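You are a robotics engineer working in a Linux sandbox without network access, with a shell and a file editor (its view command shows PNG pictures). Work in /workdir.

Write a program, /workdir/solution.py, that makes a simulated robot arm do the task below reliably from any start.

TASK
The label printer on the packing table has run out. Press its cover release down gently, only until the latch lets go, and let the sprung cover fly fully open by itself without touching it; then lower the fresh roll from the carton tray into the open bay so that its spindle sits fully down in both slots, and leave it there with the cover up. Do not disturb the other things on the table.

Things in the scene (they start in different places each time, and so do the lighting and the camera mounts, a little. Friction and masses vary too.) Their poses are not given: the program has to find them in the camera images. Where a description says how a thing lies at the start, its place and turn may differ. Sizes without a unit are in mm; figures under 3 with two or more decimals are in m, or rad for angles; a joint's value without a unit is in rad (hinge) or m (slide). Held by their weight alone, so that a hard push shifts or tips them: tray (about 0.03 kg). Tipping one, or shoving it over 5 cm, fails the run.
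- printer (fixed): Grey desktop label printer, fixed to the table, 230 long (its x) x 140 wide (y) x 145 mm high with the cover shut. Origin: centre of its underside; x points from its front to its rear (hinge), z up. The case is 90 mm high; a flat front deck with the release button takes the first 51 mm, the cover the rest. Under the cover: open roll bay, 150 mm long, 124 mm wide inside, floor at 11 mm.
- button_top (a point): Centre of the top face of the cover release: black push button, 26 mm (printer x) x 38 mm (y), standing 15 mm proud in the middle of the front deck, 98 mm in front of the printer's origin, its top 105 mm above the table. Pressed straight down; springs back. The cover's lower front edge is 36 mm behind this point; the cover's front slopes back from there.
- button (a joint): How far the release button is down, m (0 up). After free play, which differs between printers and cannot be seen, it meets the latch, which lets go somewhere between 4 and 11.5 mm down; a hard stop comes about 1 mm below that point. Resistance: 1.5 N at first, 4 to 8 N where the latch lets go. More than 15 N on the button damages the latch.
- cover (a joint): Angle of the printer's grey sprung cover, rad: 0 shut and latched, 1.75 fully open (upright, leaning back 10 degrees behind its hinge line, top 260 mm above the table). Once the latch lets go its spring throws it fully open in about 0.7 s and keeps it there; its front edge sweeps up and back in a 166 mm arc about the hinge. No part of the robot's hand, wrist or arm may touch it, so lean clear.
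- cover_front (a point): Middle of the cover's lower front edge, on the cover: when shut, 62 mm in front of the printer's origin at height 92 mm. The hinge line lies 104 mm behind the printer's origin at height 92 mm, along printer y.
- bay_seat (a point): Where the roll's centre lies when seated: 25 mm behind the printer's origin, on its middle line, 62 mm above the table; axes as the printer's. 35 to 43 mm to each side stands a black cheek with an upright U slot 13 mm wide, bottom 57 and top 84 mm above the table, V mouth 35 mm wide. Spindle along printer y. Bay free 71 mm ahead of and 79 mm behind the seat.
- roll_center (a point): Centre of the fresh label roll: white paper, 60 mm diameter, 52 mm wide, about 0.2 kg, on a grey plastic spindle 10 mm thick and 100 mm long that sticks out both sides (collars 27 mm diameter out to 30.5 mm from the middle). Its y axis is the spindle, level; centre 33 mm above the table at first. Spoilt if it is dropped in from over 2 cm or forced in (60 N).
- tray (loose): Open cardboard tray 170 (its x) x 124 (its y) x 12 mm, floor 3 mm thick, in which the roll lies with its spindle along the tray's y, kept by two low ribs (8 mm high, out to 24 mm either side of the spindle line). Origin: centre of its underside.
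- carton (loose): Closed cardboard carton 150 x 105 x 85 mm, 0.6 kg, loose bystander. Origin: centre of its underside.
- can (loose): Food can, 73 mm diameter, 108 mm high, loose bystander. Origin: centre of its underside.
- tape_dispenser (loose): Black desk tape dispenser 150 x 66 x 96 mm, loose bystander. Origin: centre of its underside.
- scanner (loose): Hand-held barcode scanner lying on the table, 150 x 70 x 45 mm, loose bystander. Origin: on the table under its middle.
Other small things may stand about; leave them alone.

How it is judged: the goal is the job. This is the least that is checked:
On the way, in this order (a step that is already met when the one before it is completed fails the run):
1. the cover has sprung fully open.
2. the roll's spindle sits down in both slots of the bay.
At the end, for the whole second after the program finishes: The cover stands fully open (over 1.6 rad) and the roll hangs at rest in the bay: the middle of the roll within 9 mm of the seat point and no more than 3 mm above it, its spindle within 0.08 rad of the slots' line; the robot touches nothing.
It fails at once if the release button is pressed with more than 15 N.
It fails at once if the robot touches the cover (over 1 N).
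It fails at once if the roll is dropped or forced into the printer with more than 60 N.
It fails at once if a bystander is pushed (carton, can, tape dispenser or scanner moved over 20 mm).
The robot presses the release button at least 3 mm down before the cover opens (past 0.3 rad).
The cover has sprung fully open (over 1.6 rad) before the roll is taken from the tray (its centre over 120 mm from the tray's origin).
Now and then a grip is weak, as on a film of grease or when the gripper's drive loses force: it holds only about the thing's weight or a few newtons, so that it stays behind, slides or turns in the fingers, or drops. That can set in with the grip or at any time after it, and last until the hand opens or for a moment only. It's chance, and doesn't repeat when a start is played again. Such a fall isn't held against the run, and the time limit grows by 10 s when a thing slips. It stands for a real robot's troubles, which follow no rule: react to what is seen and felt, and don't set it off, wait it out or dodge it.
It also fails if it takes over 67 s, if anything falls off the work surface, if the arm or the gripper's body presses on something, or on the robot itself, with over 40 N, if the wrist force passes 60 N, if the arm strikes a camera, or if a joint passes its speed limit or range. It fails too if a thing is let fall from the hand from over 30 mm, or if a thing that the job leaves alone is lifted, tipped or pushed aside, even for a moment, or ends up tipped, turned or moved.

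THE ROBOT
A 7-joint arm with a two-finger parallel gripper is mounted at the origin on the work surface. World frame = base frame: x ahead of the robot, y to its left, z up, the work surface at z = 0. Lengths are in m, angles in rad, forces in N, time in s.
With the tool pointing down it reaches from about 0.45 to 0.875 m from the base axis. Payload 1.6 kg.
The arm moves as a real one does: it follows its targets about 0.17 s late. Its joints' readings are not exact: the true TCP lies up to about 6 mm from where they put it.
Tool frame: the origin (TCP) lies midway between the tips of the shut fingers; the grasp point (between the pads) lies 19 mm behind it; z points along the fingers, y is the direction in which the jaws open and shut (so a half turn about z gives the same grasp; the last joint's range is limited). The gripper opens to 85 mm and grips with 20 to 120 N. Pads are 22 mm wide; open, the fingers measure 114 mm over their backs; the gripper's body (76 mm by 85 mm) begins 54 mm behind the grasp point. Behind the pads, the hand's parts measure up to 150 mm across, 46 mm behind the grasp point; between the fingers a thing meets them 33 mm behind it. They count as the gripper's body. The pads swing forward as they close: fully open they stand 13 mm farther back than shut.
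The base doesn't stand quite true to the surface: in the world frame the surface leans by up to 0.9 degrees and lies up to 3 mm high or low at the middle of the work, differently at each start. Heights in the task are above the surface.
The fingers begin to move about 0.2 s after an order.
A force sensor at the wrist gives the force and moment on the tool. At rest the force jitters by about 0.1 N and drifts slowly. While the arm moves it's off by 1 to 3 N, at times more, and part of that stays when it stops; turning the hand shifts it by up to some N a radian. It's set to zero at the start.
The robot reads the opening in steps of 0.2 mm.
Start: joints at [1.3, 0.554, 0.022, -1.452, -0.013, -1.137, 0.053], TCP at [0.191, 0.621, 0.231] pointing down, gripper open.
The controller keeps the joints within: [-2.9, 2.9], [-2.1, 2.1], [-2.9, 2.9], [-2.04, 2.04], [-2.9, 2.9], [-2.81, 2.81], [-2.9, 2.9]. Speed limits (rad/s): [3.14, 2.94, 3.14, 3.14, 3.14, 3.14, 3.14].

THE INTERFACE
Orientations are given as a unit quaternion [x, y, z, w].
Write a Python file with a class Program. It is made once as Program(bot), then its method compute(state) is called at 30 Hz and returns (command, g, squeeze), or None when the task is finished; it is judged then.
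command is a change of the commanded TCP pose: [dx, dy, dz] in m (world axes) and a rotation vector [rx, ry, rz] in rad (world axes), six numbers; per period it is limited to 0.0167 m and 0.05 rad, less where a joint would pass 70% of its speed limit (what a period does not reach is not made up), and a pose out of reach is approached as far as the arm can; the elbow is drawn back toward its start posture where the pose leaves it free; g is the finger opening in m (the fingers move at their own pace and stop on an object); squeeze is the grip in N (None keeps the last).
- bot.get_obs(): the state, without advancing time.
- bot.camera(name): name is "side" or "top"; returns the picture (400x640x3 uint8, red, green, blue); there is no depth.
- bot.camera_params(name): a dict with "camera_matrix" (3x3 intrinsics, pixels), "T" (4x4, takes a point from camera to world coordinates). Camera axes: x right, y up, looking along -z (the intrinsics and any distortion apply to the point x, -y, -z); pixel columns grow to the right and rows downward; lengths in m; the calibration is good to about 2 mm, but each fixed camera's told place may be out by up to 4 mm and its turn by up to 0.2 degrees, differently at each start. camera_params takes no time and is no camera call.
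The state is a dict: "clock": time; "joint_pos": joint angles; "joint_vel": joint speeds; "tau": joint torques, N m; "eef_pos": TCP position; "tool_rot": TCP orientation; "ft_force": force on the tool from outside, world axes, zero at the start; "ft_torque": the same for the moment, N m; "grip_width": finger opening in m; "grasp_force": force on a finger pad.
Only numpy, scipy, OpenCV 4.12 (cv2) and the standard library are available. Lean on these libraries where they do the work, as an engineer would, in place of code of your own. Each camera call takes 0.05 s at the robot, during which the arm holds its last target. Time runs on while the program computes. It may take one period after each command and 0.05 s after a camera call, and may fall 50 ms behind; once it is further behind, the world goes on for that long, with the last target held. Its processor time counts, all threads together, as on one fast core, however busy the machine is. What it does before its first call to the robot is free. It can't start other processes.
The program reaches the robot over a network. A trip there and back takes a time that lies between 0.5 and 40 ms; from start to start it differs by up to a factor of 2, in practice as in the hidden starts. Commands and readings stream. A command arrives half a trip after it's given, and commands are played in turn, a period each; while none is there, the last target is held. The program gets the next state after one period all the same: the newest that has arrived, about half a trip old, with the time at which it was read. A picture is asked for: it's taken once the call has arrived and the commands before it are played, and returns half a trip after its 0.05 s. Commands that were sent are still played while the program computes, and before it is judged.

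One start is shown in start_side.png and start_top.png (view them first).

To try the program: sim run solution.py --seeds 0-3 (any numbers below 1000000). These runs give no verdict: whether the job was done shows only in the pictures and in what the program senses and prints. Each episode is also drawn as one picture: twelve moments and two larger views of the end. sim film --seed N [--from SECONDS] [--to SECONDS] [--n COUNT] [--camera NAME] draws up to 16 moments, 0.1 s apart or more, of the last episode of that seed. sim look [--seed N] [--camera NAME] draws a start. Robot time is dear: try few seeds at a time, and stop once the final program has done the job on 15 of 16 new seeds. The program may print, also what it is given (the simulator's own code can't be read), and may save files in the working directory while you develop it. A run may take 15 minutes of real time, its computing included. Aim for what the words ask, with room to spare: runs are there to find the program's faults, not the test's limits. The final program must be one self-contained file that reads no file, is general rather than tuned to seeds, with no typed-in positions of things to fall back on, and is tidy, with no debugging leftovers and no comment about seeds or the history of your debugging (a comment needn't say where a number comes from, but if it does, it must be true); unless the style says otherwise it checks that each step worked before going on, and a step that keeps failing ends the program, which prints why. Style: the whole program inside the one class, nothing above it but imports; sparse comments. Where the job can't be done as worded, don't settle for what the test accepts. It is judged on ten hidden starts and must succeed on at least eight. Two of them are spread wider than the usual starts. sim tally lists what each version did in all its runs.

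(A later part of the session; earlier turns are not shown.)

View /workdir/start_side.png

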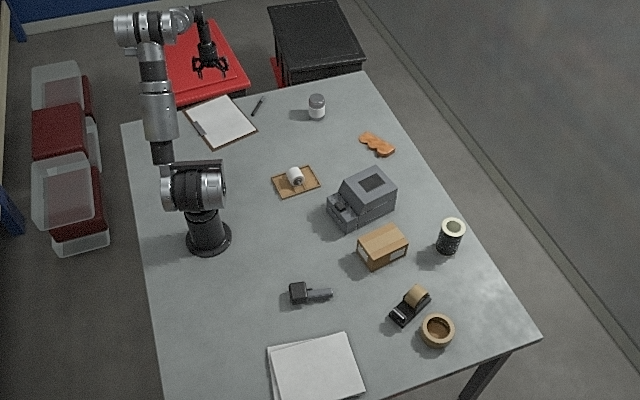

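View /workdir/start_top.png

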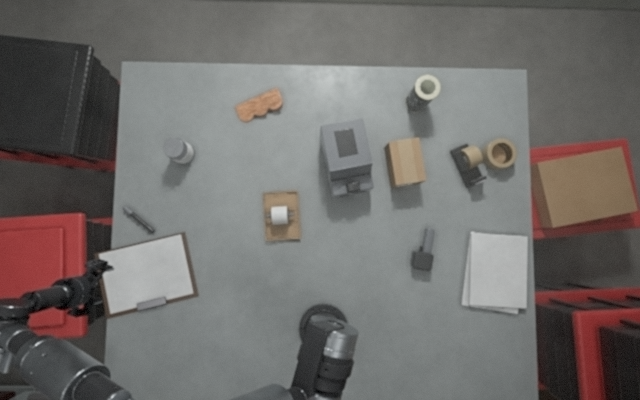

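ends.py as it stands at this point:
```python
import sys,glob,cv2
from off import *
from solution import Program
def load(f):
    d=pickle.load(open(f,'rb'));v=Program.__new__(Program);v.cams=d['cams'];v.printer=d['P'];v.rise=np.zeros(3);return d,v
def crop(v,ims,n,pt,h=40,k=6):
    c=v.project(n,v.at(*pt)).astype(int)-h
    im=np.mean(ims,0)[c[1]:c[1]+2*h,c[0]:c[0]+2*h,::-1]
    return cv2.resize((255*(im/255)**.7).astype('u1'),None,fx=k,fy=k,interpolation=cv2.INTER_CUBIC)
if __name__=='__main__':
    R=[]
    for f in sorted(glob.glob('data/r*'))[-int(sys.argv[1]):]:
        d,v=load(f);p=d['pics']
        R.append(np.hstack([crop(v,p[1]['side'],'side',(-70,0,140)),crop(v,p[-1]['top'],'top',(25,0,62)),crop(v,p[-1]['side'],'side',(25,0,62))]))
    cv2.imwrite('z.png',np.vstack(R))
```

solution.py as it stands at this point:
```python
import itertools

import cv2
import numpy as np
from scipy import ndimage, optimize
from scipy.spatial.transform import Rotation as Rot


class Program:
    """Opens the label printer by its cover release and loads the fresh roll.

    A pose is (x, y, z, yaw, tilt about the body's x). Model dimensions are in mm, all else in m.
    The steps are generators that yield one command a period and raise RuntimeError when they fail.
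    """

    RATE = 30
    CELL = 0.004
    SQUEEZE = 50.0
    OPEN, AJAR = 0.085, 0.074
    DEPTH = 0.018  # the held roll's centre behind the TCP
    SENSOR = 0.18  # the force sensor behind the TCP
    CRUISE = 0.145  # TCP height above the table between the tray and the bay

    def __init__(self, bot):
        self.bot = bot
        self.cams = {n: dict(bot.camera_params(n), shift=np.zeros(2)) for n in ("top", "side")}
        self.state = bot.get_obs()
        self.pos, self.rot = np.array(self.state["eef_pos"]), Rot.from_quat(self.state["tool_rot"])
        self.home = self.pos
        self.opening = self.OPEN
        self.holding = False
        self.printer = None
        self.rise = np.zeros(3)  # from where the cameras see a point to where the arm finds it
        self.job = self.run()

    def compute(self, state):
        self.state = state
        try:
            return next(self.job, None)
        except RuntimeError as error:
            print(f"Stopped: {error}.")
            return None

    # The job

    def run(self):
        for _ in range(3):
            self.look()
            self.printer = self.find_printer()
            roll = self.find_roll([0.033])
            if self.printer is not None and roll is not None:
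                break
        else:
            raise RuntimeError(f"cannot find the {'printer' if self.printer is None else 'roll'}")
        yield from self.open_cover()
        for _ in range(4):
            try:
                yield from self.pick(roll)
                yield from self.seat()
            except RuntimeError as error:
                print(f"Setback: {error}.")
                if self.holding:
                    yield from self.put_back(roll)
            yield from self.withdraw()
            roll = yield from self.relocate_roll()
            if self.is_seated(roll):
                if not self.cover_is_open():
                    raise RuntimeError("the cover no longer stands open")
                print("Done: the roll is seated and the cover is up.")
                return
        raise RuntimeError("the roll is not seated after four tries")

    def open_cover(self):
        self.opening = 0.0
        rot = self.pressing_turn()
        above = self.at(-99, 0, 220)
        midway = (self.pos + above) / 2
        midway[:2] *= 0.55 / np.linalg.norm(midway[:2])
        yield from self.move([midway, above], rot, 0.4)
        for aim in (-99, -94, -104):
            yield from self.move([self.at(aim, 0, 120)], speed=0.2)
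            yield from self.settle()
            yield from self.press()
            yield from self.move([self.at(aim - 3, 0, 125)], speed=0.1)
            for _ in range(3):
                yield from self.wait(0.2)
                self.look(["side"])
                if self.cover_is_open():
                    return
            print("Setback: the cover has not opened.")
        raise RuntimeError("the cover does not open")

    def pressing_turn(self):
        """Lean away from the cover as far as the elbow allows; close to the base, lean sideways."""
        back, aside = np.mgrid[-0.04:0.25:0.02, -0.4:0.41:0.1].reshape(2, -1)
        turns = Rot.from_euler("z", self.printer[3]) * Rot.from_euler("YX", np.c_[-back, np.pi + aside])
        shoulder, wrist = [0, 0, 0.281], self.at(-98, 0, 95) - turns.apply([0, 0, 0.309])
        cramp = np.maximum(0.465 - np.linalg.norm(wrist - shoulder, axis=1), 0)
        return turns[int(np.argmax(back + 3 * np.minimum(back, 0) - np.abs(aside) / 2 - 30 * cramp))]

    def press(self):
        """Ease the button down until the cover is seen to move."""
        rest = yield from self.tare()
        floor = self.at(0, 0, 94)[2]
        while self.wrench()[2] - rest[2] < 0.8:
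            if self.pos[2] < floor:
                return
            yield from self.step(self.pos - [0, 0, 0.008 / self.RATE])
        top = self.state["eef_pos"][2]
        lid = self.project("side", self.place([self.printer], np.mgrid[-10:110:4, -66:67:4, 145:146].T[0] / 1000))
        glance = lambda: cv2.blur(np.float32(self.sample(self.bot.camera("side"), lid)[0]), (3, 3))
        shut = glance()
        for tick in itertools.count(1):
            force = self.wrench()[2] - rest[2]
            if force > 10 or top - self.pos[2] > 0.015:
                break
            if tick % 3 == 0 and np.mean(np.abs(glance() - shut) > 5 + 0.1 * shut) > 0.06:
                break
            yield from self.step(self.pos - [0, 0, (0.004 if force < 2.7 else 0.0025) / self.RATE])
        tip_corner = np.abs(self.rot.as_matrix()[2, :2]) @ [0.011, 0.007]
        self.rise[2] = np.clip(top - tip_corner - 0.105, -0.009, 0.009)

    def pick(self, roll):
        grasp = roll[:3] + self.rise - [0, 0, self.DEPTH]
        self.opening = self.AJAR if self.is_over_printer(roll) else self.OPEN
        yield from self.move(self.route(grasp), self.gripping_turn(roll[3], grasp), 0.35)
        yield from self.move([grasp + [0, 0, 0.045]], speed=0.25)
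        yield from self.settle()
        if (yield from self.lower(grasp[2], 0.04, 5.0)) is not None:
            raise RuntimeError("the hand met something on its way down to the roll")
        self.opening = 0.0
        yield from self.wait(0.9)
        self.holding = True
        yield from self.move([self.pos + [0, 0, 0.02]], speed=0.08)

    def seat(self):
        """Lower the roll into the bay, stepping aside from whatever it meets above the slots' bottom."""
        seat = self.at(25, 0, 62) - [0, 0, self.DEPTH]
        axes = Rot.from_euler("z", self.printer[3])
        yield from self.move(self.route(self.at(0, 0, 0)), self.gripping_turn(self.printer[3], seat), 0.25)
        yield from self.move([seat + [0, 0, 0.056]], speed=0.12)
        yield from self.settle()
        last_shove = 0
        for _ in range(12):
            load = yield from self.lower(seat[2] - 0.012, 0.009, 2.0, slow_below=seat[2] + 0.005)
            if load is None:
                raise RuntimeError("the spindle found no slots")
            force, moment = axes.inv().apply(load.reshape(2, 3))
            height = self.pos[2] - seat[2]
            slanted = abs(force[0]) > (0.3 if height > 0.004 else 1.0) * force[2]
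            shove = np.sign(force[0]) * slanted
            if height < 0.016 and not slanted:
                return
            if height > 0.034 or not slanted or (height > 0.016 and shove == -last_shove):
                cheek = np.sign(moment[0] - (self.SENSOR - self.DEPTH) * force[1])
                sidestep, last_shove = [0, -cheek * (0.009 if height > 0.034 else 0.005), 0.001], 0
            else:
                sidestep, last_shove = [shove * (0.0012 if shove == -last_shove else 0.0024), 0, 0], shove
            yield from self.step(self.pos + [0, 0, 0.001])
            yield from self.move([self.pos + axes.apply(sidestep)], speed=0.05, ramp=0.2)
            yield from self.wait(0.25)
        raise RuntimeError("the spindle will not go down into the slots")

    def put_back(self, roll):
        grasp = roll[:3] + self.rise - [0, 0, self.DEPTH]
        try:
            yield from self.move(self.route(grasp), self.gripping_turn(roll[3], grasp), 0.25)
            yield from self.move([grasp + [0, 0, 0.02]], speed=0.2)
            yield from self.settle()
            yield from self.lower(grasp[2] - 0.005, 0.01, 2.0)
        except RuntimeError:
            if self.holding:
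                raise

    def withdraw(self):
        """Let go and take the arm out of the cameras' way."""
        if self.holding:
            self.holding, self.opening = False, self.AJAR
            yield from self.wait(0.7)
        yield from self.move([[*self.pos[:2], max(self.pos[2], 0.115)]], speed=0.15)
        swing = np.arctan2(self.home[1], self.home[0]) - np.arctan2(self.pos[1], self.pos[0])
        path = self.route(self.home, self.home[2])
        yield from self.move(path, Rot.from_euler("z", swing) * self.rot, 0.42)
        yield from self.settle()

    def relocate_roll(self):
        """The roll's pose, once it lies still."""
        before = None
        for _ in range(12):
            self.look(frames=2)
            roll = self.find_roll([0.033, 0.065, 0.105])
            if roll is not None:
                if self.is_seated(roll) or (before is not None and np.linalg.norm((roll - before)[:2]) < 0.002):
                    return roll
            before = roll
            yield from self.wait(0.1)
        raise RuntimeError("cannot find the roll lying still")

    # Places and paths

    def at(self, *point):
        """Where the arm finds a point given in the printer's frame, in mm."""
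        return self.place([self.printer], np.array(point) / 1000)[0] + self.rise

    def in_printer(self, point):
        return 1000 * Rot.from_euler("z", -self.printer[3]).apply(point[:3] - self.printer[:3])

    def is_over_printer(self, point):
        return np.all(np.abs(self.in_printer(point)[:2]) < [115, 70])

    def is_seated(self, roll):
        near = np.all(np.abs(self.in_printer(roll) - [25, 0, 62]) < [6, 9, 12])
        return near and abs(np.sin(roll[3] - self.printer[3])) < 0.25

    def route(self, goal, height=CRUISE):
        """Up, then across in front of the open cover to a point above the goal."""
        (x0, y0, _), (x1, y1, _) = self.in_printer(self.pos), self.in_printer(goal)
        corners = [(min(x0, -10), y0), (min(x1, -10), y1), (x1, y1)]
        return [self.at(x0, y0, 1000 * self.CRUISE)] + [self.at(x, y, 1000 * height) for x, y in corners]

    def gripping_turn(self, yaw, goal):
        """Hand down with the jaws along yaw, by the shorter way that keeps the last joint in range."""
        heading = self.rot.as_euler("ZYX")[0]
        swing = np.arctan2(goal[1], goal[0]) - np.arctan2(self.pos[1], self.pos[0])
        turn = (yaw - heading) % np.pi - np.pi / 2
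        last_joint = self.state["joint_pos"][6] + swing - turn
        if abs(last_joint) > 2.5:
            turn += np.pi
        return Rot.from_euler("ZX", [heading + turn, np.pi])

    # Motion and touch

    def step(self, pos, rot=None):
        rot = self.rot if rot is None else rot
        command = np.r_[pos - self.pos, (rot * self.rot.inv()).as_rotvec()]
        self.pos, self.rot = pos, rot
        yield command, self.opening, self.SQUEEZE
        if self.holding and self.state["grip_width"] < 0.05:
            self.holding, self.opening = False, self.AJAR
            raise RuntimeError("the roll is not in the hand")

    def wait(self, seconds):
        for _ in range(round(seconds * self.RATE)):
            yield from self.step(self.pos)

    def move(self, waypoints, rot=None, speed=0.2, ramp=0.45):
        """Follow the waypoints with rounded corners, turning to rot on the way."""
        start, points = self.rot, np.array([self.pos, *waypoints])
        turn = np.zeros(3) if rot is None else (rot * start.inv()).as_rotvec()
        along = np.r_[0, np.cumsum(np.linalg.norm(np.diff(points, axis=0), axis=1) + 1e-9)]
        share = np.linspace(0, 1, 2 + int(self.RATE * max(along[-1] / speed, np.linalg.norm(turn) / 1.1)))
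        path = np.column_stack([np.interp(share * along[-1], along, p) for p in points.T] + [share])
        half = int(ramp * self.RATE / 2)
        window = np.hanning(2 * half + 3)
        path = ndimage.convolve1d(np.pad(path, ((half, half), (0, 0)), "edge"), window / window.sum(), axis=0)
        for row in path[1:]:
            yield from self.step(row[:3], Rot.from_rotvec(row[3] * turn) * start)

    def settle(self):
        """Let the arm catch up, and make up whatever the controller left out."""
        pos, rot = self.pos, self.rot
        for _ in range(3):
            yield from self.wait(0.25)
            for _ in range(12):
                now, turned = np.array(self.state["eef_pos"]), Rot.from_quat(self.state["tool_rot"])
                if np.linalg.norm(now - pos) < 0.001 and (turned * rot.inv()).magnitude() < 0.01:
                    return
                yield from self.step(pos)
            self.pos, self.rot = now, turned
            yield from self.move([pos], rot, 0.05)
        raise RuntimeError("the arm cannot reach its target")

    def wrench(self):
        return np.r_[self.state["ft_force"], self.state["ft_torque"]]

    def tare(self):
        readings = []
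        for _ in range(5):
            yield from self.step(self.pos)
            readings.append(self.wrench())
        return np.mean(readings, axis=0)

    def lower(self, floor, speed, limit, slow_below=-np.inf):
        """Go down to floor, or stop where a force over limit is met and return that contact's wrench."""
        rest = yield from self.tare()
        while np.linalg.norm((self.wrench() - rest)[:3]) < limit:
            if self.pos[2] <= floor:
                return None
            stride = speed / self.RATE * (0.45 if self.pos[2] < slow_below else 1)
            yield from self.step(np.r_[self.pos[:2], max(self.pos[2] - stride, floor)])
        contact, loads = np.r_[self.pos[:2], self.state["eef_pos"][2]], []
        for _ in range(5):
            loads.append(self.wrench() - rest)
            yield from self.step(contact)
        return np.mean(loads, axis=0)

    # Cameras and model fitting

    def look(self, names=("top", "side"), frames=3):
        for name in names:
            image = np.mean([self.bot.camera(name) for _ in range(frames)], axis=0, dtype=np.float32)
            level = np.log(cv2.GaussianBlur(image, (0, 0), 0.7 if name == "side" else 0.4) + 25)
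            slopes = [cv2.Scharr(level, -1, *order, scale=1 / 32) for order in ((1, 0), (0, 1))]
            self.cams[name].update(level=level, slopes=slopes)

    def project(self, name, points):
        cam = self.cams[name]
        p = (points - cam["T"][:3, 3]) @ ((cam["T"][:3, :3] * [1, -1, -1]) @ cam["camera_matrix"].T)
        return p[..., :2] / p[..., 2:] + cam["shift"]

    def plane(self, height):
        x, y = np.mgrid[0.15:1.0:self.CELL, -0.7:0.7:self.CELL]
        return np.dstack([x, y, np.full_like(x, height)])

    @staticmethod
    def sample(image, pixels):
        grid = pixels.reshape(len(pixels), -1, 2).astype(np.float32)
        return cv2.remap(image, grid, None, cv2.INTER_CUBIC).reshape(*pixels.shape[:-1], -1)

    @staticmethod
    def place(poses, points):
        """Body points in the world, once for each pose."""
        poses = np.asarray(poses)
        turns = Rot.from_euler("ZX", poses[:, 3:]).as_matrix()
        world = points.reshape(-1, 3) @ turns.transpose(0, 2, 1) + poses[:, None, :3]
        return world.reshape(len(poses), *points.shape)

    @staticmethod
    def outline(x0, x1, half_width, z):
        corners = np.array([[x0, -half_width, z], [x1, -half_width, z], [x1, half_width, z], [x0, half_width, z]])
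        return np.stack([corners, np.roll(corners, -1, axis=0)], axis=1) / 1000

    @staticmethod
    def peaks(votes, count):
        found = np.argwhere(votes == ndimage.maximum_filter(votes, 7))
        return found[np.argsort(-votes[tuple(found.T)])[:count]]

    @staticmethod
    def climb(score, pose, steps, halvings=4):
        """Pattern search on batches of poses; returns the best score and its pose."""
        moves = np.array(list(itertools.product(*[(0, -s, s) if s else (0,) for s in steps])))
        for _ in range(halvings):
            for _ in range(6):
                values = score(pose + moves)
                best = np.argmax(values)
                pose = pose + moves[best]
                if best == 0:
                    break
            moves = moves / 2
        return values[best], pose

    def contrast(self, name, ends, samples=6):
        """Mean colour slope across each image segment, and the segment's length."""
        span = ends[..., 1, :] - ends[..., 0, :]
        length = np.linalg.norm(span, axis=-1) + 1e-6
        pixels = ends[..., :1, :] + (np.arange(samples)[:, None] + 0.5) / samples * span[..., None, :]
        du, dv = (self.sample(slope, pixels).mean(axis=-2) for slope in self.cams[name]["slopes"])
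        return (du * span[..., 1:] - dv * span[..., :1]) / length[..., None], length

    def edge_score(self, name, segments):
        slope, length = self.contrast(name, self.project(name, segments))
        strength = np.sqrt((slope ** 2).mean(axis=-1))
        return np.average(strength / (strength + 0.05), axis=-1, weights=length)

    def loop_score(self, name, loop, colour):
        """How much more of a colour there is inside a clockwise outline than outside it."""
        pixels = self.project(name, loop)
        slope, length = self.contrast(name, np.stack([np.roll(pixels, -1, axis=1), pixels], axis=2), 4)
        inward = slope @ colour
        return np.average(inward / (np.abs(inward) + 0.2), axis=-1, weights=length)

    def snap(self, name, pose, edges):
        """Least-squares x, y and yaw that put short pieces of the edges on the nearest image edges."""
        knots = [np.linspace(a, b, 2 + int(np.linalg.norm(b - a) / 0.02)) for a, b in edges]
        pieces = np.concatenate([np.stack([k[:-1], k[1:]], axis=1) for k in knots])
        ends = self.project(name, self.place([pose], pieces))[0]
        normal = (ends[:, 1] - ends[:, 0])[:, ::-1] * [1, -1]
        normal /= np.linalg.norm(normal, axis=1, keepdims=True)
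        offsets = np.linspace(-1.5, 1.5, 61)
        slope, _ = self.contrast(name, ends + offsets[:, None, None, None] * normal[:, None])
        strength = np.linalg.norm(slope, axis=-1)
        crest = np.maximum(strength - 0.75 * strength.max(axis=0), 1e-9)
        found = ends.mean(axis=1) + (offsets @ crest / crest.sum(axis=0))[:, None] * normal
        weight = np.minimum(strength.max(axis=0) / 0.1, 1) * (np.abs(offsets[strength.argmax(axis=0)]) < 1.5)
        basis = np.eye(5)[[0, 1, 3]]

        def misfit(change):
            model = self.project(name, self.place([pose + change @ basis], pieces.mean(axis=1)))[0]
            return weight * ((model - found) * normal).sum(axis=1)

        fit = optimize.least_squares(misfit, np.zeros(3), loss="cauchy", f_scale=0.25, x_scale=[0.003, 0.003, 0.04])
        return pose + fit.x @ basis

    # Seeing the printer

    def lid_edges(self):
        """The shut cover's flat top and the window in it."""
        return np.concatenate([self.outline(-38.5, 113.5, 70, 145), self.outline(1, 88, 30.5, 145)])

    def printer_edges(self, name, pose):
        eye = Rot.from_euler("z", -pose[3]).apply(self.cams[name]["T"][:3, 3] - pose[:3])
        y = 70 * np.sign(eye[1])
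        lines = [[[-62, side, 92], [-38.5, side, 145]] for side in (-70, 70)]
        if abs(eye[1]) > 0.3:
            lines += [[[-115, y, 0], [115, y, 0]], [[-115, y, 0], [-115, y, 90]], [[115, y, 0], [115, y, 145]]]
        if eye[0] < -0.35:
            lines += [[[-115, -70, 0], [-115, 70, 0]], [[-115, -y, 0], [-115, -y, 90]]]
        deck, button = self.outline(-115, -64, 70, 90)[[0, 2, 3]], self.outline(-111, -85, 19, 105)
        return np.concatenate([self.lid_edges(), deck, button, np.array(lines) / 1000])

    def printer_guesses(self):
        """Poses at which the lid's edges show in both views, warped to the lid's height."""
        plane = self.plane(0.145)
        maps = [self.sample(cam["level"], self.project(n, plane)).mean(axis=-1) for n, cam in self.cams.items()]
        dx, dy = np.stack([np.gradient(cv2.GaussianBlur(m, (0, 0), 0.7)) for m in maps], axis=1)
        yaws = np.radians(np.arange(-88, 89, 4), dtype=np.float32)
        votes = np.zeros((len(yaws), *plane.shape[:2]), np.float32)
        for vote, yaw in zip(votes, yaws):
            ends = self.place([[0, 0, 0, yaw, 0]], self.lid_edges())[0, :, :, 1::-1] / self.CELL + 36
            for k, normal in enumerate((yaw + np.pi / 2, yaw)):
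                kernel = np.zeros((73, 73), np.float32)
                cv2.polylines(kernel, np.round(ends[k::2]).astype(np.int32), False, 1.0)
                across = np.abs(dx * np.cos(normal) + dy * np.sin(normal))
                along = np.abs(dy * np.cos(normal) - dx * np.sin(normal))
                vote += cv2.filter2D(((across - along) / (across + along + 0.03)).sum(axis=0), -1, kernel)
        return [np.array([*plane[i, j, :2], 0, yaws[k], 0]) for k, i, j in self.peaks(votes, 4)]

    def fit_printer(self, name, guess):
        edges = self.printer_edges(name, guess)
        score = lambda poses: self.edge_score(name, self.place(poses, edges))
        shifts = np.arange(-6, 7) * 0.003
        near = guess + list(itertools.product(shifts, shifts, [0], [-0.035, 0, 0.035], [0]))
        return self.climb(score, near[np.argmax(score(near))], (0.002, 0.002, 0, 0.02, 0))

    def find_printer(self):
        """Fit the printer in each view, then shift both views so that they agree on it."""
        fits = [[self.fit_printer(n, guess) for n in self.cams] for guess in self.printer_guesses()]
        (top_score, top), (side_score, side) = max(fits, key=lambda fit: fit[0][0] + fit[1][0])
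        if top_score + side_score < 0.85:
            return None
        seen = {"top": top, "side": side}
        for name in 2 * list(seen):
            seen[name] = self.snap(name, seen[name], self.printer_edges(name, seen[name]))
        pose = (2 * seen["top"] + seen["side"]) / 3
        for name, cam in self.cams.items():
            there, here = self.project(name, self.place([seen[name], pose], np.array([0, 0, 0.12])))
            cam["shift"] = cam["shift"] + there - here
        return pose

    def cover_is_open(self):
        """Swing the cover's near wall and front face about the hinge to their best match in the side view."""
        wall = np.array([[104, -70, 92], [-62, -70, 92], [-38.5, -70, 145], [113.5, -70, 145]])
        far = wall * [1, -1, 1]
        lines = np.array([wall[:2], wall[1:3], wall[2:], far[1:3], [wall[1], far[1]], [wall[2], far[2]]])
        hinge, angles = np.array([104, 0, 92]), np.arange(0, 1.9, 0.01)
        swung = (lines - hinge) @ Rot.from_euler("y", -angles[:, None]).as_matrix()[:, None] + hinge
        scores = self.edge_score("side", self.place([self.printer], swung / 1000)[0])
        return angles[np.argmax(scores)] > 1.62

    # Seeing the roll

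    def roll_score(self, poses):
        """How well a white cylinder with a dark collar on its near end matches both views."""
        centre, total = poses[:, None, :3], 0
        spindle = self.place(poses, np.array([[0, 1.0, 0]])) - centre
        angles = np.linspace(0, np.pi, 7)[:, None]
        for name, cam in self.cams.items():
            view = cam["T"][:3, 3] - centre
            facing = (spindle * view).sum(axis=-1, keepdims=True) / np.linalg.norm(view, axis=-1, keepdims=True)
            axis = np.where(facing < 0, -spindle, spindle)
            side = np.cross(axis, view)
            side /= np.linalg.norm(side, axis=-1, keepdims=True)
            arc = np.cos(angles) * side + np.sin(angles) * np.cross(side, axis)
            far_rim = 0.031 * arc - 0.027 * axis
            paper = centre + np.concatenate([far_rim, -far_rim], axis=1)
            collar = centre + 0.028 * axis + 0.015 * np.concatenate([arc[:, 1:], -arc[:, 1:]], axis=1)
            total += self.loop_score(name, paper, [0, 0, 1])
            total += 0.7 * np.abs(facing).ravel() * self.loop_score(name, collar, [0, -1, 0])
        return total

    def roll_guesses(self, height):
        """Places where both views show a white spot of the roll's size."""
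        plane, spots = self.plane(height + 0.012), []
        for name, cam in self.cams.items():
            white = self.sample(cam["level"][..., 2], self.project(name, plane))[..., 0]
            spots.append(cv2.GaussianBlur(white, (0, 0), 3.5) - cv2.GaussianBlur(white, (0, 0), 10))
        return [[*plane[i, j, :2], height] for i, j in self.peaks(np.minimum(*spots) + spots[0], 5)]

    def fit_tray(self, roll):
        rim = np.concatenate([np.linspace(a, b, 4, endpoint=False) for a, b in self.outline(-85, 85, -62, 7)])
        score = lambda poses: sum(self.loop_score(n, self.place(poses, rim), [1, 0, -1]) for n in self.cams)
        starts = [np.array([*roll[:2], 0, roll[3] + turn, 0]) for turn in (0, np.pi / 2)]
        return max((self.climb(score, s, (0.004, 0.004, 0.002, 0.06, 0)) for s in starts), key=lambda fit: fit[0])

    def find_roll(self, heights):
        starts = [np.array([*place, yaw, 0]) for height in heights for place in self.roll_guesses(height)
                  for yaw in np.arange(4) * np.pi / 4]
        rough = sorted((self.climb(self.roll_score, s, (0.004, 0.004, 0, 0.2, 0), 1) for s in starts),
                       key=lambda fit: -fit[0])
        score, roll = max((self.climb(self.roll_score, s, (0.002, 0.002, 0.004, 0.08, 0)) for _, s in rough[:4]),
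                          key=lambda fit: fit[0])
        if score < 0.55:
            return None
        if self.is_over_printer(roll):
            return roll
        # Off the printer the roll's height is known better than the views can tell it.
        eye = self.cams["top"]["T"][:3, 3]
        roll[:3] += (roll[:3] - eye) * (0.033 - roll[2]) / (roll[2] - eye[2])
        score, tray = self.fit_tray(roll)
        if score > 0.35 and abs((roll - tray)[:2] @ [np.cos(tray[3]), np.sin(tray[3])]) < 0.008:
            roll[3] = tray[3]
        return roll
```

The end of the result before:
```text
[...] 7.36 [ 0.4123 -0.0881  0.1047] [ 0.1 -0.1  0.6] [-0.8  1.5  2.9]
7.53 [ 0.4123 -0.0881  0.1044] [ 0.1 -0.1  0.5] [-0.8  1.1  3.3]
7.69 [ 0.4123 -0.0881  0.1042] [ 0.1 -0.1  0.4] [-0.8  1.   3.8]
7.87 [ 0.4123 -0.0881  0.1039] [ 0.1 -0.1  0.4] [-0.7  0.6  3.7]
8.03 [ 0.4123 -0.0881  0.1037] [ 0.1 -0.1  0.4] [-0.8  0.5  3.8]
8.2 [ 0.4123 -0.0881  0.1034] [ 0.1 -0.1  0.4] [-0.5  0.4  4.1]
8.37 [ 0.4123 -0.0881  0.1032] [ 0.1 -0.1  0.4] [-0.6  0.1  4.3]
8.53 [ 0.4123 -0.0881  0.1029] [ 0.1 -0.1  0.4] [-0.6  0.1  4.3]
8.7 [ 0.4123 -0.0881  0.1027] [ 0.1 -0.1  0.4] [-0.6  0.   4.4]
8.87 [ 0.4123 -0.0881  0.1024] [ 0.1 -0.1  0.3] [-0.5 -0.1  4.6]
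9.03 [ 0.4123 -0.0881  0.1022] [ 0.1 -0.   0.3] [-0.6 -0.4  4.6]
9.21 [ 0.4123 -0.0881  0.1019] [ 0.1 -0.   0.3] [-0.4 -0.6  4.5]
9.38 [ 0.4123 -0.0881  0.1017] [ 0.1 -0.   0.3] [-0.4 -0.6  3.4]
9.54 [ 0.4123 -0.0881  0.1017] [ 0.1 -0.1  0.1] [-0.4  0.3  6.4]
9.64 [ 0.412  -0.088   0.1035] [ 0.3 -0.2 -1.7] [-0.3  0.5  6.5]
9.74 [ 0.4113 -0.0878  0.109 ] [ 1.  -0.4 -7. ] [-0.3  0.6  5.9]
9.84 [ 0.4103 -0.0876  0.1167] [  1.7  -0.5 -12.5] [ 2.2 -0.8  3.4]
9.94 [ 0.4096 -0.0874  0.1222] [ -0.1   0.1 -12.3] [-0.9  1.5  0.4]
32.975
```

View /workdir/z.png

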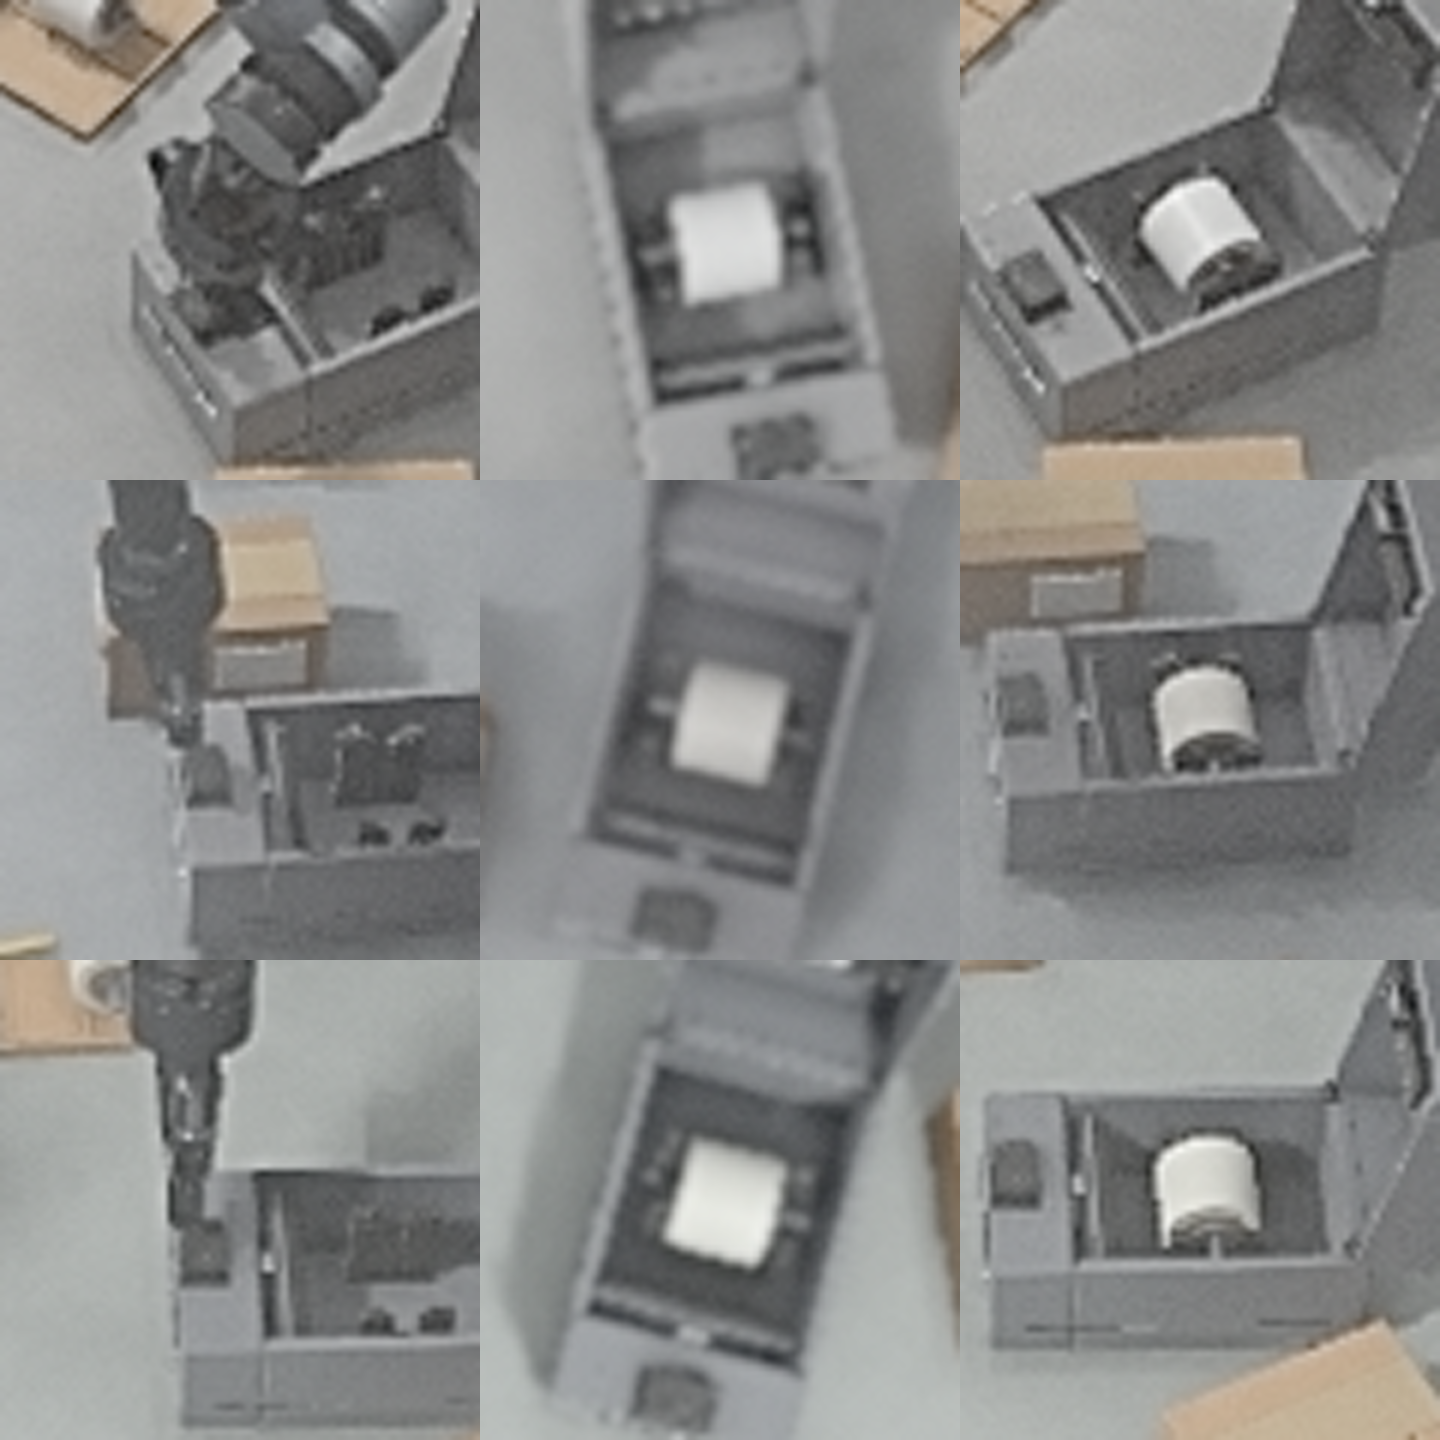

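```bash
cd /workdir; cat > ed.py <<'E'
def rep(*pairs):
    s=open('solution.py').read()
    for a,b in pairs:
        assert s.count(a)==1,a
        s=s.replace(a,b)
    open('solution.py','w').write(s)
E
python3 - <<'E'
from ed import rep
rep(('''        lid = self.project("side", self.place([self.printer], np.mgrid[-10:110:4, -66:67:4, 145:146].T[0] / 1000))
        glance = lambda: cv2.blur(np.float32(self.sample(self.bot.camera("side"), lid)[0]), (3, 3))
        shut = glance()
''','''        view = self.glance_at_cover()
'''),
('''            if tick % 3 == 0 and np.mean(np.abs(glance() - shut) > 5 + 0.1 * shut) > 0.06:
                break
''','''            if tick % 3 == 0:
                before, view = view, self.glance_at_cover()
                if np.mean(np.abs(view - before) > 5 + 0.1 * before) > 0.02:
                    break
'''),
('''    def cover_is_open(self):''','''    def glance_at_cover(self):
        """A grey side view of the space that the cover swings through."""
        patch = self.place([self.printer], np.mgrid[-30:190:4, -110:110:4, 145:146].T[0] / 1000)[0]
        return cv2.blur(self.sample(self.bot.camera("side"), self.project("side", patch)).mean(axis=-1), (3, 3))

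    def cover_is_open(self):'''),
('''120)], speed=0.2)''','''120)], rot, 0.2)'''),
('''            for _ in range(3):
                yield from self.wait(0.2)
''','''            yield from self.move([self.at(-105, 0, 165)], Rot.from_euler("ZX", [self.printer[3], np.pi]))
            for _ in range(3):
                yield from self.wait(0.15)
'''),
('''    def loop_score(self, name, loop, colour):''','''    def loop_score(self, name, loop, colour, visible=1):'''),
('''+ 0.2), axis=-1, weights=length)''','''+ 0.2), axis=-1, weights=length * visible)'''),
('''    def roll_score(self, poses):''','''    def roll_score(self, poses, in_bay=False):'''),
('''            total += self.loop_score(name, paper, [0, 0, 1])
''','''            if in_bay and name == "side":  # a cheek hides the near end
                total += self.loop_score(name, paper, [0, 0, 1], visible=np.r_[[1] * 7, [0] * 6, 1])
                continue
            total += self.loop_score(name, paper, [0, 0, 1])
'''),
('''        if self.is_over_printer(roll):
            return roll
''','''        if self.is_over_printer(roll):
            return self.climb(lambda poses: self.roll_score(poses, True), roll, (0.002, 0.002, 0.004, 0.04, 0))[1]
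'''),("SENSOR = 0.18 ","SENSOR = 0.188 "))
E
cat solution.py dbg.py > d.py; sim run d.py --seeds 0-7 | grep -v drawn
```

```text
seed 0: ran (36.29 s, 1.31 s of it while the program computed)
  peaks (forces smoothed over 0.04 s; joint_speed as a share of its limit): {'wrist_N': 12.59, 'joint_speed': 0.34}
  printed:
    0.0 roll [  64.5 -220.6   33. ] yaw 0.95 tilt 0.00 score [0.861]
    11.3 pressed from 5.5 P [ 0.518  0.068 -0.289] rise 3.8 z 100.8 lean [-0.24   2.742]
    13.0 open; button peak 7.3
    26.6 touch (21.6) [ 0.  -0.  16.2] [ 1.82 -0.38  2.57  0.04 -0.31 -0.04]
    29.9 touch (27.1) [ 2.4 -0.   1.4] [-1.57 -0.12  6.73  0.03  0.29  0.02]
    34.2 roll [24.   1.3 63.5] yaw 0.00 tilt 0.00 score [1.298]
    Done: the roll is seated and the cover is up.
    data/r6543095121.pkl qmax [1.3  0.74 0.68 2.03 0.38 1.14 2.14] grip [52.7 58.3] [54.6 58.3]
seed 1: ran (40.83 s, 1.23 s of it while the program computed)
  peaks (forces smoothed over 0.04 s; joint_speed as a share of its limit): {'wrist_N': 12.38, 'joint_speed': 0.42}
  printed:
    0.0 roll [ -95.7 -228.9   33. ] yaw -0.54 tilt 0.00 score [0.826]
    12.5 pressed from 4.7 P [0.575 0.036 0.267] rise -0.2 z 93.9 lean [-0.1    3.142]
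    14.0 open; button peak 8.4
    27.4 touch (22.7) [ 0.   0.  18.7] [ 1.95 -0.09  2.69  0.08 -0.33 -0.07]
    29.1 touch (28.0) [ 2.4 -0.  15.6] [ 1.79 -0.1   2.79  0.08 -0.32 -0.06]
    30.9 touch (29.6) [ 4.8 -0.  10.7] [ 2.62  0.04  0.65  0.01 -0.47 -0.09]
    34.1 touch (31.5) [ 7.2 -0.   0. ] [-0.67 -0.06  4.39  0.06  0.13  0.01]
    38.7 roll [24.9  3.5 65.5] yaw 0.02 tilt 0.00 score [1.157]
    Done: the roll is seated and the cover is up.
    data/r6550183936.pkl qmax [1.3  0.74 0.45 2.01 0.39 1.14 1.88] grip [51.2 58.3] [54.7 58.3]
seed 2: ran (33.99 s, 1.48 s of it while the program computed)
  peaks (forces smoothed over 0.04 s; joint_speed as a share of its limit): {'wrist_N': 13.14, 'joint_speed': 0.48}
  printed:
    0.0 roll [  38.  -366.2   33. ] yaw -0.05 tilt 0.00 score [0.833]
    9.2 pressed from 4.9 P [ 0.585  0.067 -0.257] rise 1.3 z 101.2 lean [-0.18   3.142]
    10.7 open; button peak 6.7
    27.7 touch (21.4) [0.  0.  3.8] [-1.22 -0.2   5.6   0.02  0.23  0.  ]
    32.0 roll [25.9 -0.2 64. ] yaw -0.01 tilt 0.00 score [1.347]
    Done: the roll is seated and the cover is up.
    data/r6542497486.pkl qmax [1.3  0.76 0.54 2.01 0.3  1.14 1.77] grip [50.6 58.1] [54.  58.3]
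seed 3: ran (37.42 s, 1.13 s of it while the program computed)
  peaks (forces smoothed over 0.04 s; joint_speed as a share of its limit): {'wrist_N': 10.76, 'joint_speed': 0.35}
  printed:
    0.0 roll [ -41.2 -252.    33. ] yaw -0.13 tilt 0.00 score [1.019]
    12.4 pressed from 6.0 P [ 0.601 -0.099  0.05 ] rise -1.1 z 98.0 lean [-0.2    3.142]
    13.9 open; button peak 7.3
    27.8 touch (22.8) [ 0.  -0.  15.7] [ 2.44 -0.29  1.77 -0.03 -0.42  0.02]
    30.8 touch (28.3) [ 2.4 -0.   1.9] [-0.74  0.51  4.45  0.11  0.13 -0.01]
    35.5 roll [25.7 -0.8 62.5] yaw -0.02 tilt 0.00 score [0.903]
    Done: the roll is seated and the cover is up.
    data/r6544148291.pkl qmax [1.3  0.84 0.46 2.   0.48 1.14 2.01] grip [51.5 58.3] [54.  58.4]
seed 4: ran (37.88 s, 1.14 s of it while the program computed)
  peaks (forces smoothed over 0.04 s; joint_speed as a share of its limit): {'wrist_N': 11.73, 'joint_speed': 0.45}
  printed:
    0.0 roll [ 134.  -229.9   33. ] yaw -0.03 tilt 0.00 score [0.978]
    9.2 pressed from 4.5 P [ 0.543 -0.017 -0.256] rise 4.2 z 98.9 lean [0.    3.142]
    10.8 open; button peak 7.1
    24.9 touch (20.2) [ 0.   0.  19.2] [ 2.06  0.22  3.18  0.06 -0.34 -0.02]
    26.4 touch (25.4) [ 2.4  0.  16.2] [ 1.59  0.39  2.77  0.07 -0.29 -0.01]
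    28.1 touch (27.0) [ 4.8 -0.  12.8] [ 2.52 -0.21  1.51  0.02 -0.42 -0.06]
    31.3 touch (28.6) [ 7.2 -0.   0. ] [-0.89  0.22  4.96  0.02  0.17  0.01]
    35.9 roll [24.5  0.3 65.5] yaw 0.01 tilt 0.00 score [1.169]
    Done: the roll is seated and the cover is up.
    data/r6588181035.pkl qmax [1.3  0.83 0.53 2.   0.36 1.14 1.71] grip [51.3 58.3] [54.3 58.3]
seed 5: ran (38.76 s, 1.48 s of it while the program computed)
  peaks (forces smoothed over 0.04 s; joint_speed as a share of its limit): {'wrist_N': 11.62, 'joint_speed': 0.39}
  printed:
    0.0 roll [-153.3  432.7   33. ] yaw -0.18 tilt 0.00 score [0.691]
    9.6 pressed from 5.4 P [ 0.522 -0.087 -0.126] rise -2.0 z 103.0 lean [ 0.    -2.742]
    11.2 open; button peak 6.5
    25.7 touch (21.0) [-0.  -0.  18.2] [ 0.1   2.3   0.24  0.35  0.   -0.02]
    27.4 touch (26.3) [ 2.4 -0.  14.9] [ 0.78  1.48  1.06  0.21 -0.12  0.01]
    29.4 touch (27.9) [ 4.8 -0.   8.7] [ 1.05  0.54  1.54 -0.01 -0.15  0.03]
    30.7 touch (30.0) [ 7.2 -0.   8.3] [ 0.99  0.42  1.67 -0.02 -0.11  0.02]
    32.0 touch (31.3) [ 9.6 -0.   8.7] [-0.68  0.43  3.29 -0.04  0.15 -0.04]
    36.7 roll [25.3 -3.7 66.5] yaw -0.00 tilt 0.00 score [1.244]
    Done: the roll is seated and the cover is up.
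    data/r6588029024.pkl qmax [1.3  0.73 0.66 2.02 0.76 1.14 1.74] grip [51.3 58.4] [54.2 58.6]
seed 6: ran (34.53 s, 1.26 s of it while the program computed)
  peaks (forces smoothed over 0.04 s; joint_speed as a share of its limit): {'wrist_N': 7.34, 'joint_speed': 0.45}
  printed:
    0.0 roll [ 25.2 385.6  33. ] yaw 0.02 tilt 0.00 score [0.846]
    9.8 pressed from 4.7 P [ 0.527  0.018 -0.066] rise 3.7 z 100.1 lean [-0.02   2.742]
    11.5 open; button peak 7.4
    25.5 touch (21.1) [ 0.   0.  21.6] [ 2.13  0.08  1.5  -0.05 -0.37  0.08]
    28.1 touch (26.1) [2.4 0.  8.7] [-0.46  0.4   3.85 -0.09  0.1  -0.02]
    32.6 roll [24.6  0.4 64. ] yaw 0.02 tilt 0.00 score [1.051]
    Done: the roll is seated and the cover is up.
    data/r6587914739.pkl qmax [1.3  0.91 0.63 2.03 0.44 1.14 2.25] grip [14.7 58.1] [54.2 59.3]
seed 7: ran (36.95 s, 1.14 s of it while the program computed)
  peaks (forces smoothed over 0.04 s; joint_speed as a share of its limit): {'wrist_N': 14.33, 'joint_speed': 0.46}
  printed:
    0.0 roll [ -51.3 -368.7   33. ] yaw -0.12 tilt 0.00 score [0.964]
    11.2 pressed from 5.5 P [ 0.586  0.041 -0.163] rise 2.8 z 98.8 lean [-0.14   3.142]
    12.7 open; button peak 7.2
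    26.3 touch (22.0) [-0.  -0.  22.4] [ 1.81 -0.11  3.16  0.07 -0.33 -0.04]
    27.9 touch (26.8) [ 2.4 -0.  18.9] [ 2.4   0.11  2.01  0.11 -0.43 -0.1 ]
    30.5 touch (28.4) [ 4.8 -0.   5.4] [-1.94 -0.07  9.85  0.01  0.36  0.01]
    35.0 roll [26.  -1.7 66. ] yaw -0.03 tilt 0.00 score [1.222]
    Done: the roll is seated and the cover is up.
    data/r6594188723.pkl qmax [1.3  0.72 0.51 2.01 0.33 1.14 1.87] grip [50.6 58.1] [54.6 58.3]
8 run
```

```bash
cd /workdir; python3 - <<'E'
from ends import *
R=[]
for f in('r6588029024','r6587914739'):
  d,v=load(f'data/{f}.pkl');L=d['log'];i=[l['hold'] for l in L].index(True)
  for l in L[i-27:i+30:3]+[l for l in L[i+30::9] if l['hold']]:
    print(round(l['clock'],2),l['tag'],round(l['eef_pos'][2],4),l['ft_force'].round(1),round(l['grasp_force'],1),round(l['grip_width']*1e3,1))
  p=d['pics'];R.append(np.hstack([crop(v,p[-1]['top'],'top',(25,0,62),30,8),crop(v,p[-1]['side'],'side',(25,0,62),30,8)]))
cv2.imwrite('z.png',np.hstack(R))
E
sim film --seed 5 --from 17 --to 32 --n 6 --camera side; sim tally
```

View /workdir/z.png

```text
15.59  0.0193 [-0.2 -0.1 -0.2] 0.0 85.0
15.69  0.0155 [ 0.4 -0.4 -0.4] 0.0 85.0
15.79  0.0136 [ 0.1 -0.2 -0.2] 0.0 85.0
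15.89  0.0133 [ 1.2 -0.8  1.1] 0.6 72.8
15.99  0.0133 [-3.7 -0.5 24.7] 49.9 58.8
16.09  0.0136 [-1.2 -1.1  9.5] 51.4 58.6
16.19  0.0135 [-1.6 -1.3 10.6] 51.3 58.6
16.29  0.0136 [-1.1 -1.1 10.1] 51.3 58.6
16.39  0.0135 [-1.  -0.9  9.8] 51.3 58.6
16.49  0.0136 [-0.7 -0.8  9.6] 51.4 58.6
16.59  0.0136 [-0.8 -0.9  9.6] 51.4 58.6
16.69  0.0136 [-0.1 -0.6  5.8] 52.1 58.4
16.79  0.014 [-0.1 -0.1 -2.1] 53.8 58.4
16.89  0.0171 [ 0.2 -0.2 -2.6] 53.9 58.4
16.99  0.0228 [ 0.6  0.1 -1.6] 53.9 58.4
17.09  0.0289 [ 0.5  0.1 -1.5] 53.9 58.4
17.19  0.0324 [ 0.5 -0.1 -2.2] 53.9 58.4
17.29  0.0332 [ 0.3 -0.  -2.2] 53.9 58.4
17.39  0.0342 [-0.2  0.2 -2.4] 53.9 58.4
17.49  0.0401 [-0.1 -0.1 -2.8] 53.9 58.4
17.79  0.1012 [-0.1  1.1 -3.1] 53.9 58.4
18.09  0.1427 [ 1.6  1.2 -1.7] 53.9 58.4
18.39  0.1443 [ 0.1  0.5 -1.1] 53.9 58.4
18.69  0.1444 [ 0.9  0.5 -2.3] 53.9 58.4
18.99  0.1444 [ 0.1  0.9 -3. ] 53.9 58.4
19.29  0.1449 [-0.1 -0.4 -2.9] 53.9 58.4
19.59  0.145 [-0.2 -0.  -2.4] 53.9 58.4
19.89  0.1444 [ 0.2 -0.6 -2.6] 53.9 58.4
20.19  0.142 [-0.4 -0.4 -1.6] 53.9 58.4
20.49  0.1179 [ 0.3  0.1 -1.9] 53.9 58.4
20.79  0.0987 [-0.2 -0.4 -2.7] 53.9 58.4
21.09 lower 0.0983 [-0.1 -0.4 -2. ] 53.9 58.4
21.39 lower 0.0981 [ 0.3 -0.2 -1.8] 53.9 58.4
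21.69 lower 0.0957 [-0.1 -0.3 -1.9] 53.9 58.4
21.99 lower 0.0924 [-0.1 -0.3 -2. ] 53.9 58.4
22.29 lower 0.0896 [ 0.   0.2 -2.1] 53.9 58.4
22.59 lower 0.0869 [-0.2 -0.4 -2. ] 53.9 58.4
22.89 lower 0.0842 [-0.2  0.1 -2.2] 53.9 58.4
23.19 lower 0.0815 [-0.3  0.1 -2.2] 53.9 58.4
23.49 lower 0.0788 [-0.2 -0.1 -2. ] 53.9 58.4
23.79 lower 0.0761 [-0.2 -0.4 -2.3] 53.9 58.4
24.09 lower 0.0734 [-0.1 -0.5 -2.2] 53.9 58.4
24.39 lower 0.0707 [-0.2 -0.2 -2. ] 53.9 58.4
24.69 lower 0.068 [-0.1 -0.1 -2.2] 53.9 58.4
24.99 lower 0.0653 [-0.   0.  -2.1] 53.9 58.4
25.29 lower 0.0626 [ 0.   0.9 -2. ] 53.9 58.4
25.59 lower 0.0599 [-0.   1.8 -1.7] 53.9 58.4
25.89  0.0596 [ 0.4  2.4 -2.6] 53.9 58.4
26.19  0.0617 [-0.2  2.8 -2. ] 53.9 58.4
26.49 lower 0.0619 [-0.2  3.1 -2.3] 53.9 58.4
26.79 lower 0.0606 [-0.4  3.4 -1.4] 53.9 58.4
27.09 lower 0.0579 [ 0.8  3.9 -1.3] 53.9 58.4
27.39  0.0558 [ 0.6  4.8 -1.4] 53.9 58.4
27.69  0.0571 [ 0.   4.6 -2.8] 54.0 58.4
27.99 lower 0.0578 [-0.4  4.8 -2.6] 54.0 58.4
28.29 lower 0.0577 [-0.6  4.8 -2.3] 54.0 58.4
28.59 lower 0.056 [-0.   5.1 -1. ] 54.0 58.4
28.89 lower 0.0536 [ 0.2  5.  -1. ] 54.0 58.4
29.19 lower 0.051 [ 0.3  5.1 -0.9] 54.0 58.4
29.49  0.05 [ 1.2  4.9 -2.9] 54.1 58.4
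29.79  0.0514 [-0.7  5.3 -2.7] 54.1 58.4
30.09 lower 0.0518 [-0.6  5.2 -2.3] 54.1 58.4
30.39 lower 0.0515 [ 0.   5.5 -0.7] 54.1 58.4
30.69 lower 0.0494 [ 0.5  5.3 -1.1] 54.1 58.4
30.99  0.0503 [ 0.1  4.9 -3.2] 54.1 58.4
31.29  0.0514 [-0.5  5.  -2.5] 54.1 58.4
31.59 lower 0.0514 [-0.7  5.  -2.4] 54.1 58.4
31.89 lower 0.05 [-1.6  5.6  1.2] 54.1 58.4
15.93  0.0243 [-1.3 -3.5 -0.2] 0.0 85.0
16.02  0.0206 [-1.  -3.5  0.3] 0.0 85.0
16.12  0.0187 [-1.2 -3.3  0.5] 0.0 84.5
16.23  0.0176 [-1.3 -3.6  0.3] 0.0 71.6
16.32  0.018 [-1.1 -4.3  4. ] 53.0 58.4
16.43  0.0182 [-0.6 -3.4 -0.7] 53.7 58.3
16.52  0.0182 [-0.8 -3.5 -1.4] 53.7 58.3
16.62  0.0182 [-1.  -3.5 -2.1] 53.8 58.3
16.73  0.0184 [-1.1 -3.5 -2. ] 53.8 58.3
16.82  0.0185 [-1.1 -3.4 -1.9] 53.8 58.3
16.93  0.0186 [-1.  -3.5 -1.9] 53.8 58.3
17.02  0.0188 [-1.2 -3.8 -2.2] 53.8 58.3
17.12  0.0201 [-0.7 -3.3 -2.3] 53.8 58.3
17.23  0.0239 [-1.5 -3.5 -2.5] 53.8 58.3
17.32  0.0298 [-1.7 -3.1 -2.3] 20.8 59.1
17.43  0.0354 [-1.1 -2.8 -2.1] 53.7 58.1
17.52  0.0383 [-0.8 -3.5 -2.1] 53.7 58.1
17.62  0.039 [-1.1 -3.2 -2.4] 53.7 58.1
17.73  0.0399 [-0.9 -3.2 -2.9] 53.8 58.1
17.82  0.046 [-1.2 -3.5 -3.4] 53.8 58.1
18.12  0.1095 [ 0.2 -3.9 -1.8] 53.8 58.1
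18.43  0.1476 [-1.5 -1.6 -1.7] 53.8 58.1
18.73  0.1496 [-0.9 -2.4 -0.9] 53.8 58.1
19.02  0.1496 [-1.6 -2.3 -1.5] 53.8 58.1
19.32  0.1496 [-1.2 -3.4 -2.6] 53.8 58.1
19.62  0.1496 [-0.5 -2.9 -1. ] 53.8 58.1
19.93  0.15 [-1.5 -3.7 -2.4] 53.8 58.1
20.23  0.1488 [-1.1 -3.3 -1.7] 53.8 58.1
20.52  0.1361 [-1.5 -3.3 -1.2] 53.8 58.1
20.82  0.108 [-1.3 -3.7 -1.7] 53.8 58.1
21.12  0.1038 [-1.1 -3.5 -2. ] 53.8 58.1
21.43 lower 0.1037 [-1.2 -3.3 -1.9] 53.8 58.1
21.73 lower 0.1024 [-1.4 -3.2 -1.6] 53.8 58.1
22.02 lower 0.0989 [-1.1 -3.3 -1.8] 53.8 58.1
22.32 lower 0.0961 [-1.7 -3.2 -1.9] 53.8 58.1
22.62 lower 0.0933 [-1.3 -3.2 -2.2] 53.8 58.1
22.93 lower 0.0907 [-1.2 -3.1 -1.9] 53.8 58.1
23.23 lower 0.088 [-1.  -3.6 -1.6] 53.8 58.1
23.52 lower 0.0853 [-1.2 -3.4 -1.8] 53.8 58.1
23.82 lower 0.0826 [-1.3 -3.2 -1.8] 53.8 58.1
24.12 lower 0.0799 [-0.8 -3.6 -1.8] 53.8 58.1
24.43 lower 0.0772 [-1.  -3.5 -2. ] 53.8 58.1
24.73 lower 0.0744 [-1.3 -3.5 -1.8] 53.8 58.1
25.02 lower 0.0718 [-1.  -3.4 -1.9] 53.8 58.1
25.32 lower 0.0693 [ 0.4 -3.6 -0.4] 53.8 58.1
25.62  0.0685 [ 2.7 -3.5 -1.8] 54.0 58.1
25.93  0.0701 [-0.7 -3.4 -2. ] 54.0 58.1
26.23 lower 0.0706 [-1.  -3.2 -2.1] 54.0 58.1
26.52 lower 0.0694 [-1.1 -3.3 -2.1] 54.0 58.1
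26.82 lower 0.0668 [-1.  -3.3 -1.7] 54.0 58.1
27.12 lower 0.0639 [-0.9 -3.3 -2. ] 54.0 58.1
27.43 lower 0.0612 [-1.1 -3.2 -2.1] 54.0 58.1
27.73 lower 0.0584 [-1.4 -3.3 -2. ] 54.0 58.1
28.02 lower 0.056 [-1.4 -2.9  2. ] 54.1 58.1
picture: /workdir/pics/part_1_5.png
version 1, grab.py: 1 runs, on seeds 0; peak wrist force 0 N, highest fall 0 mm, largest shift of a thing to be left alone 0 mm
version 2, grab.py: 15 runs, on seeds 1-15; peak wrist force 0 N, highest fall 0 mm, largest shift of a thing to be left alone 0 mm
version 3, e1.py: 1 runs, on seeds 15; peak wrist force 14 N, highest fall 0 mm, largest shift of a thing to be left alone 0 mm
version 4, d.py: 3 runs, on seeds 9-11; peak wrist force 15 N, highest fall 0 mm, largest shift of a thing to be left alone 8 mm
version 5, d.py: 8 runs, on seeds 0-7; peak wrist force 14 N, highest fall 4 mm, largest shift of a thing to be left alone 7 mm
The program as it stands hasn't run.
```

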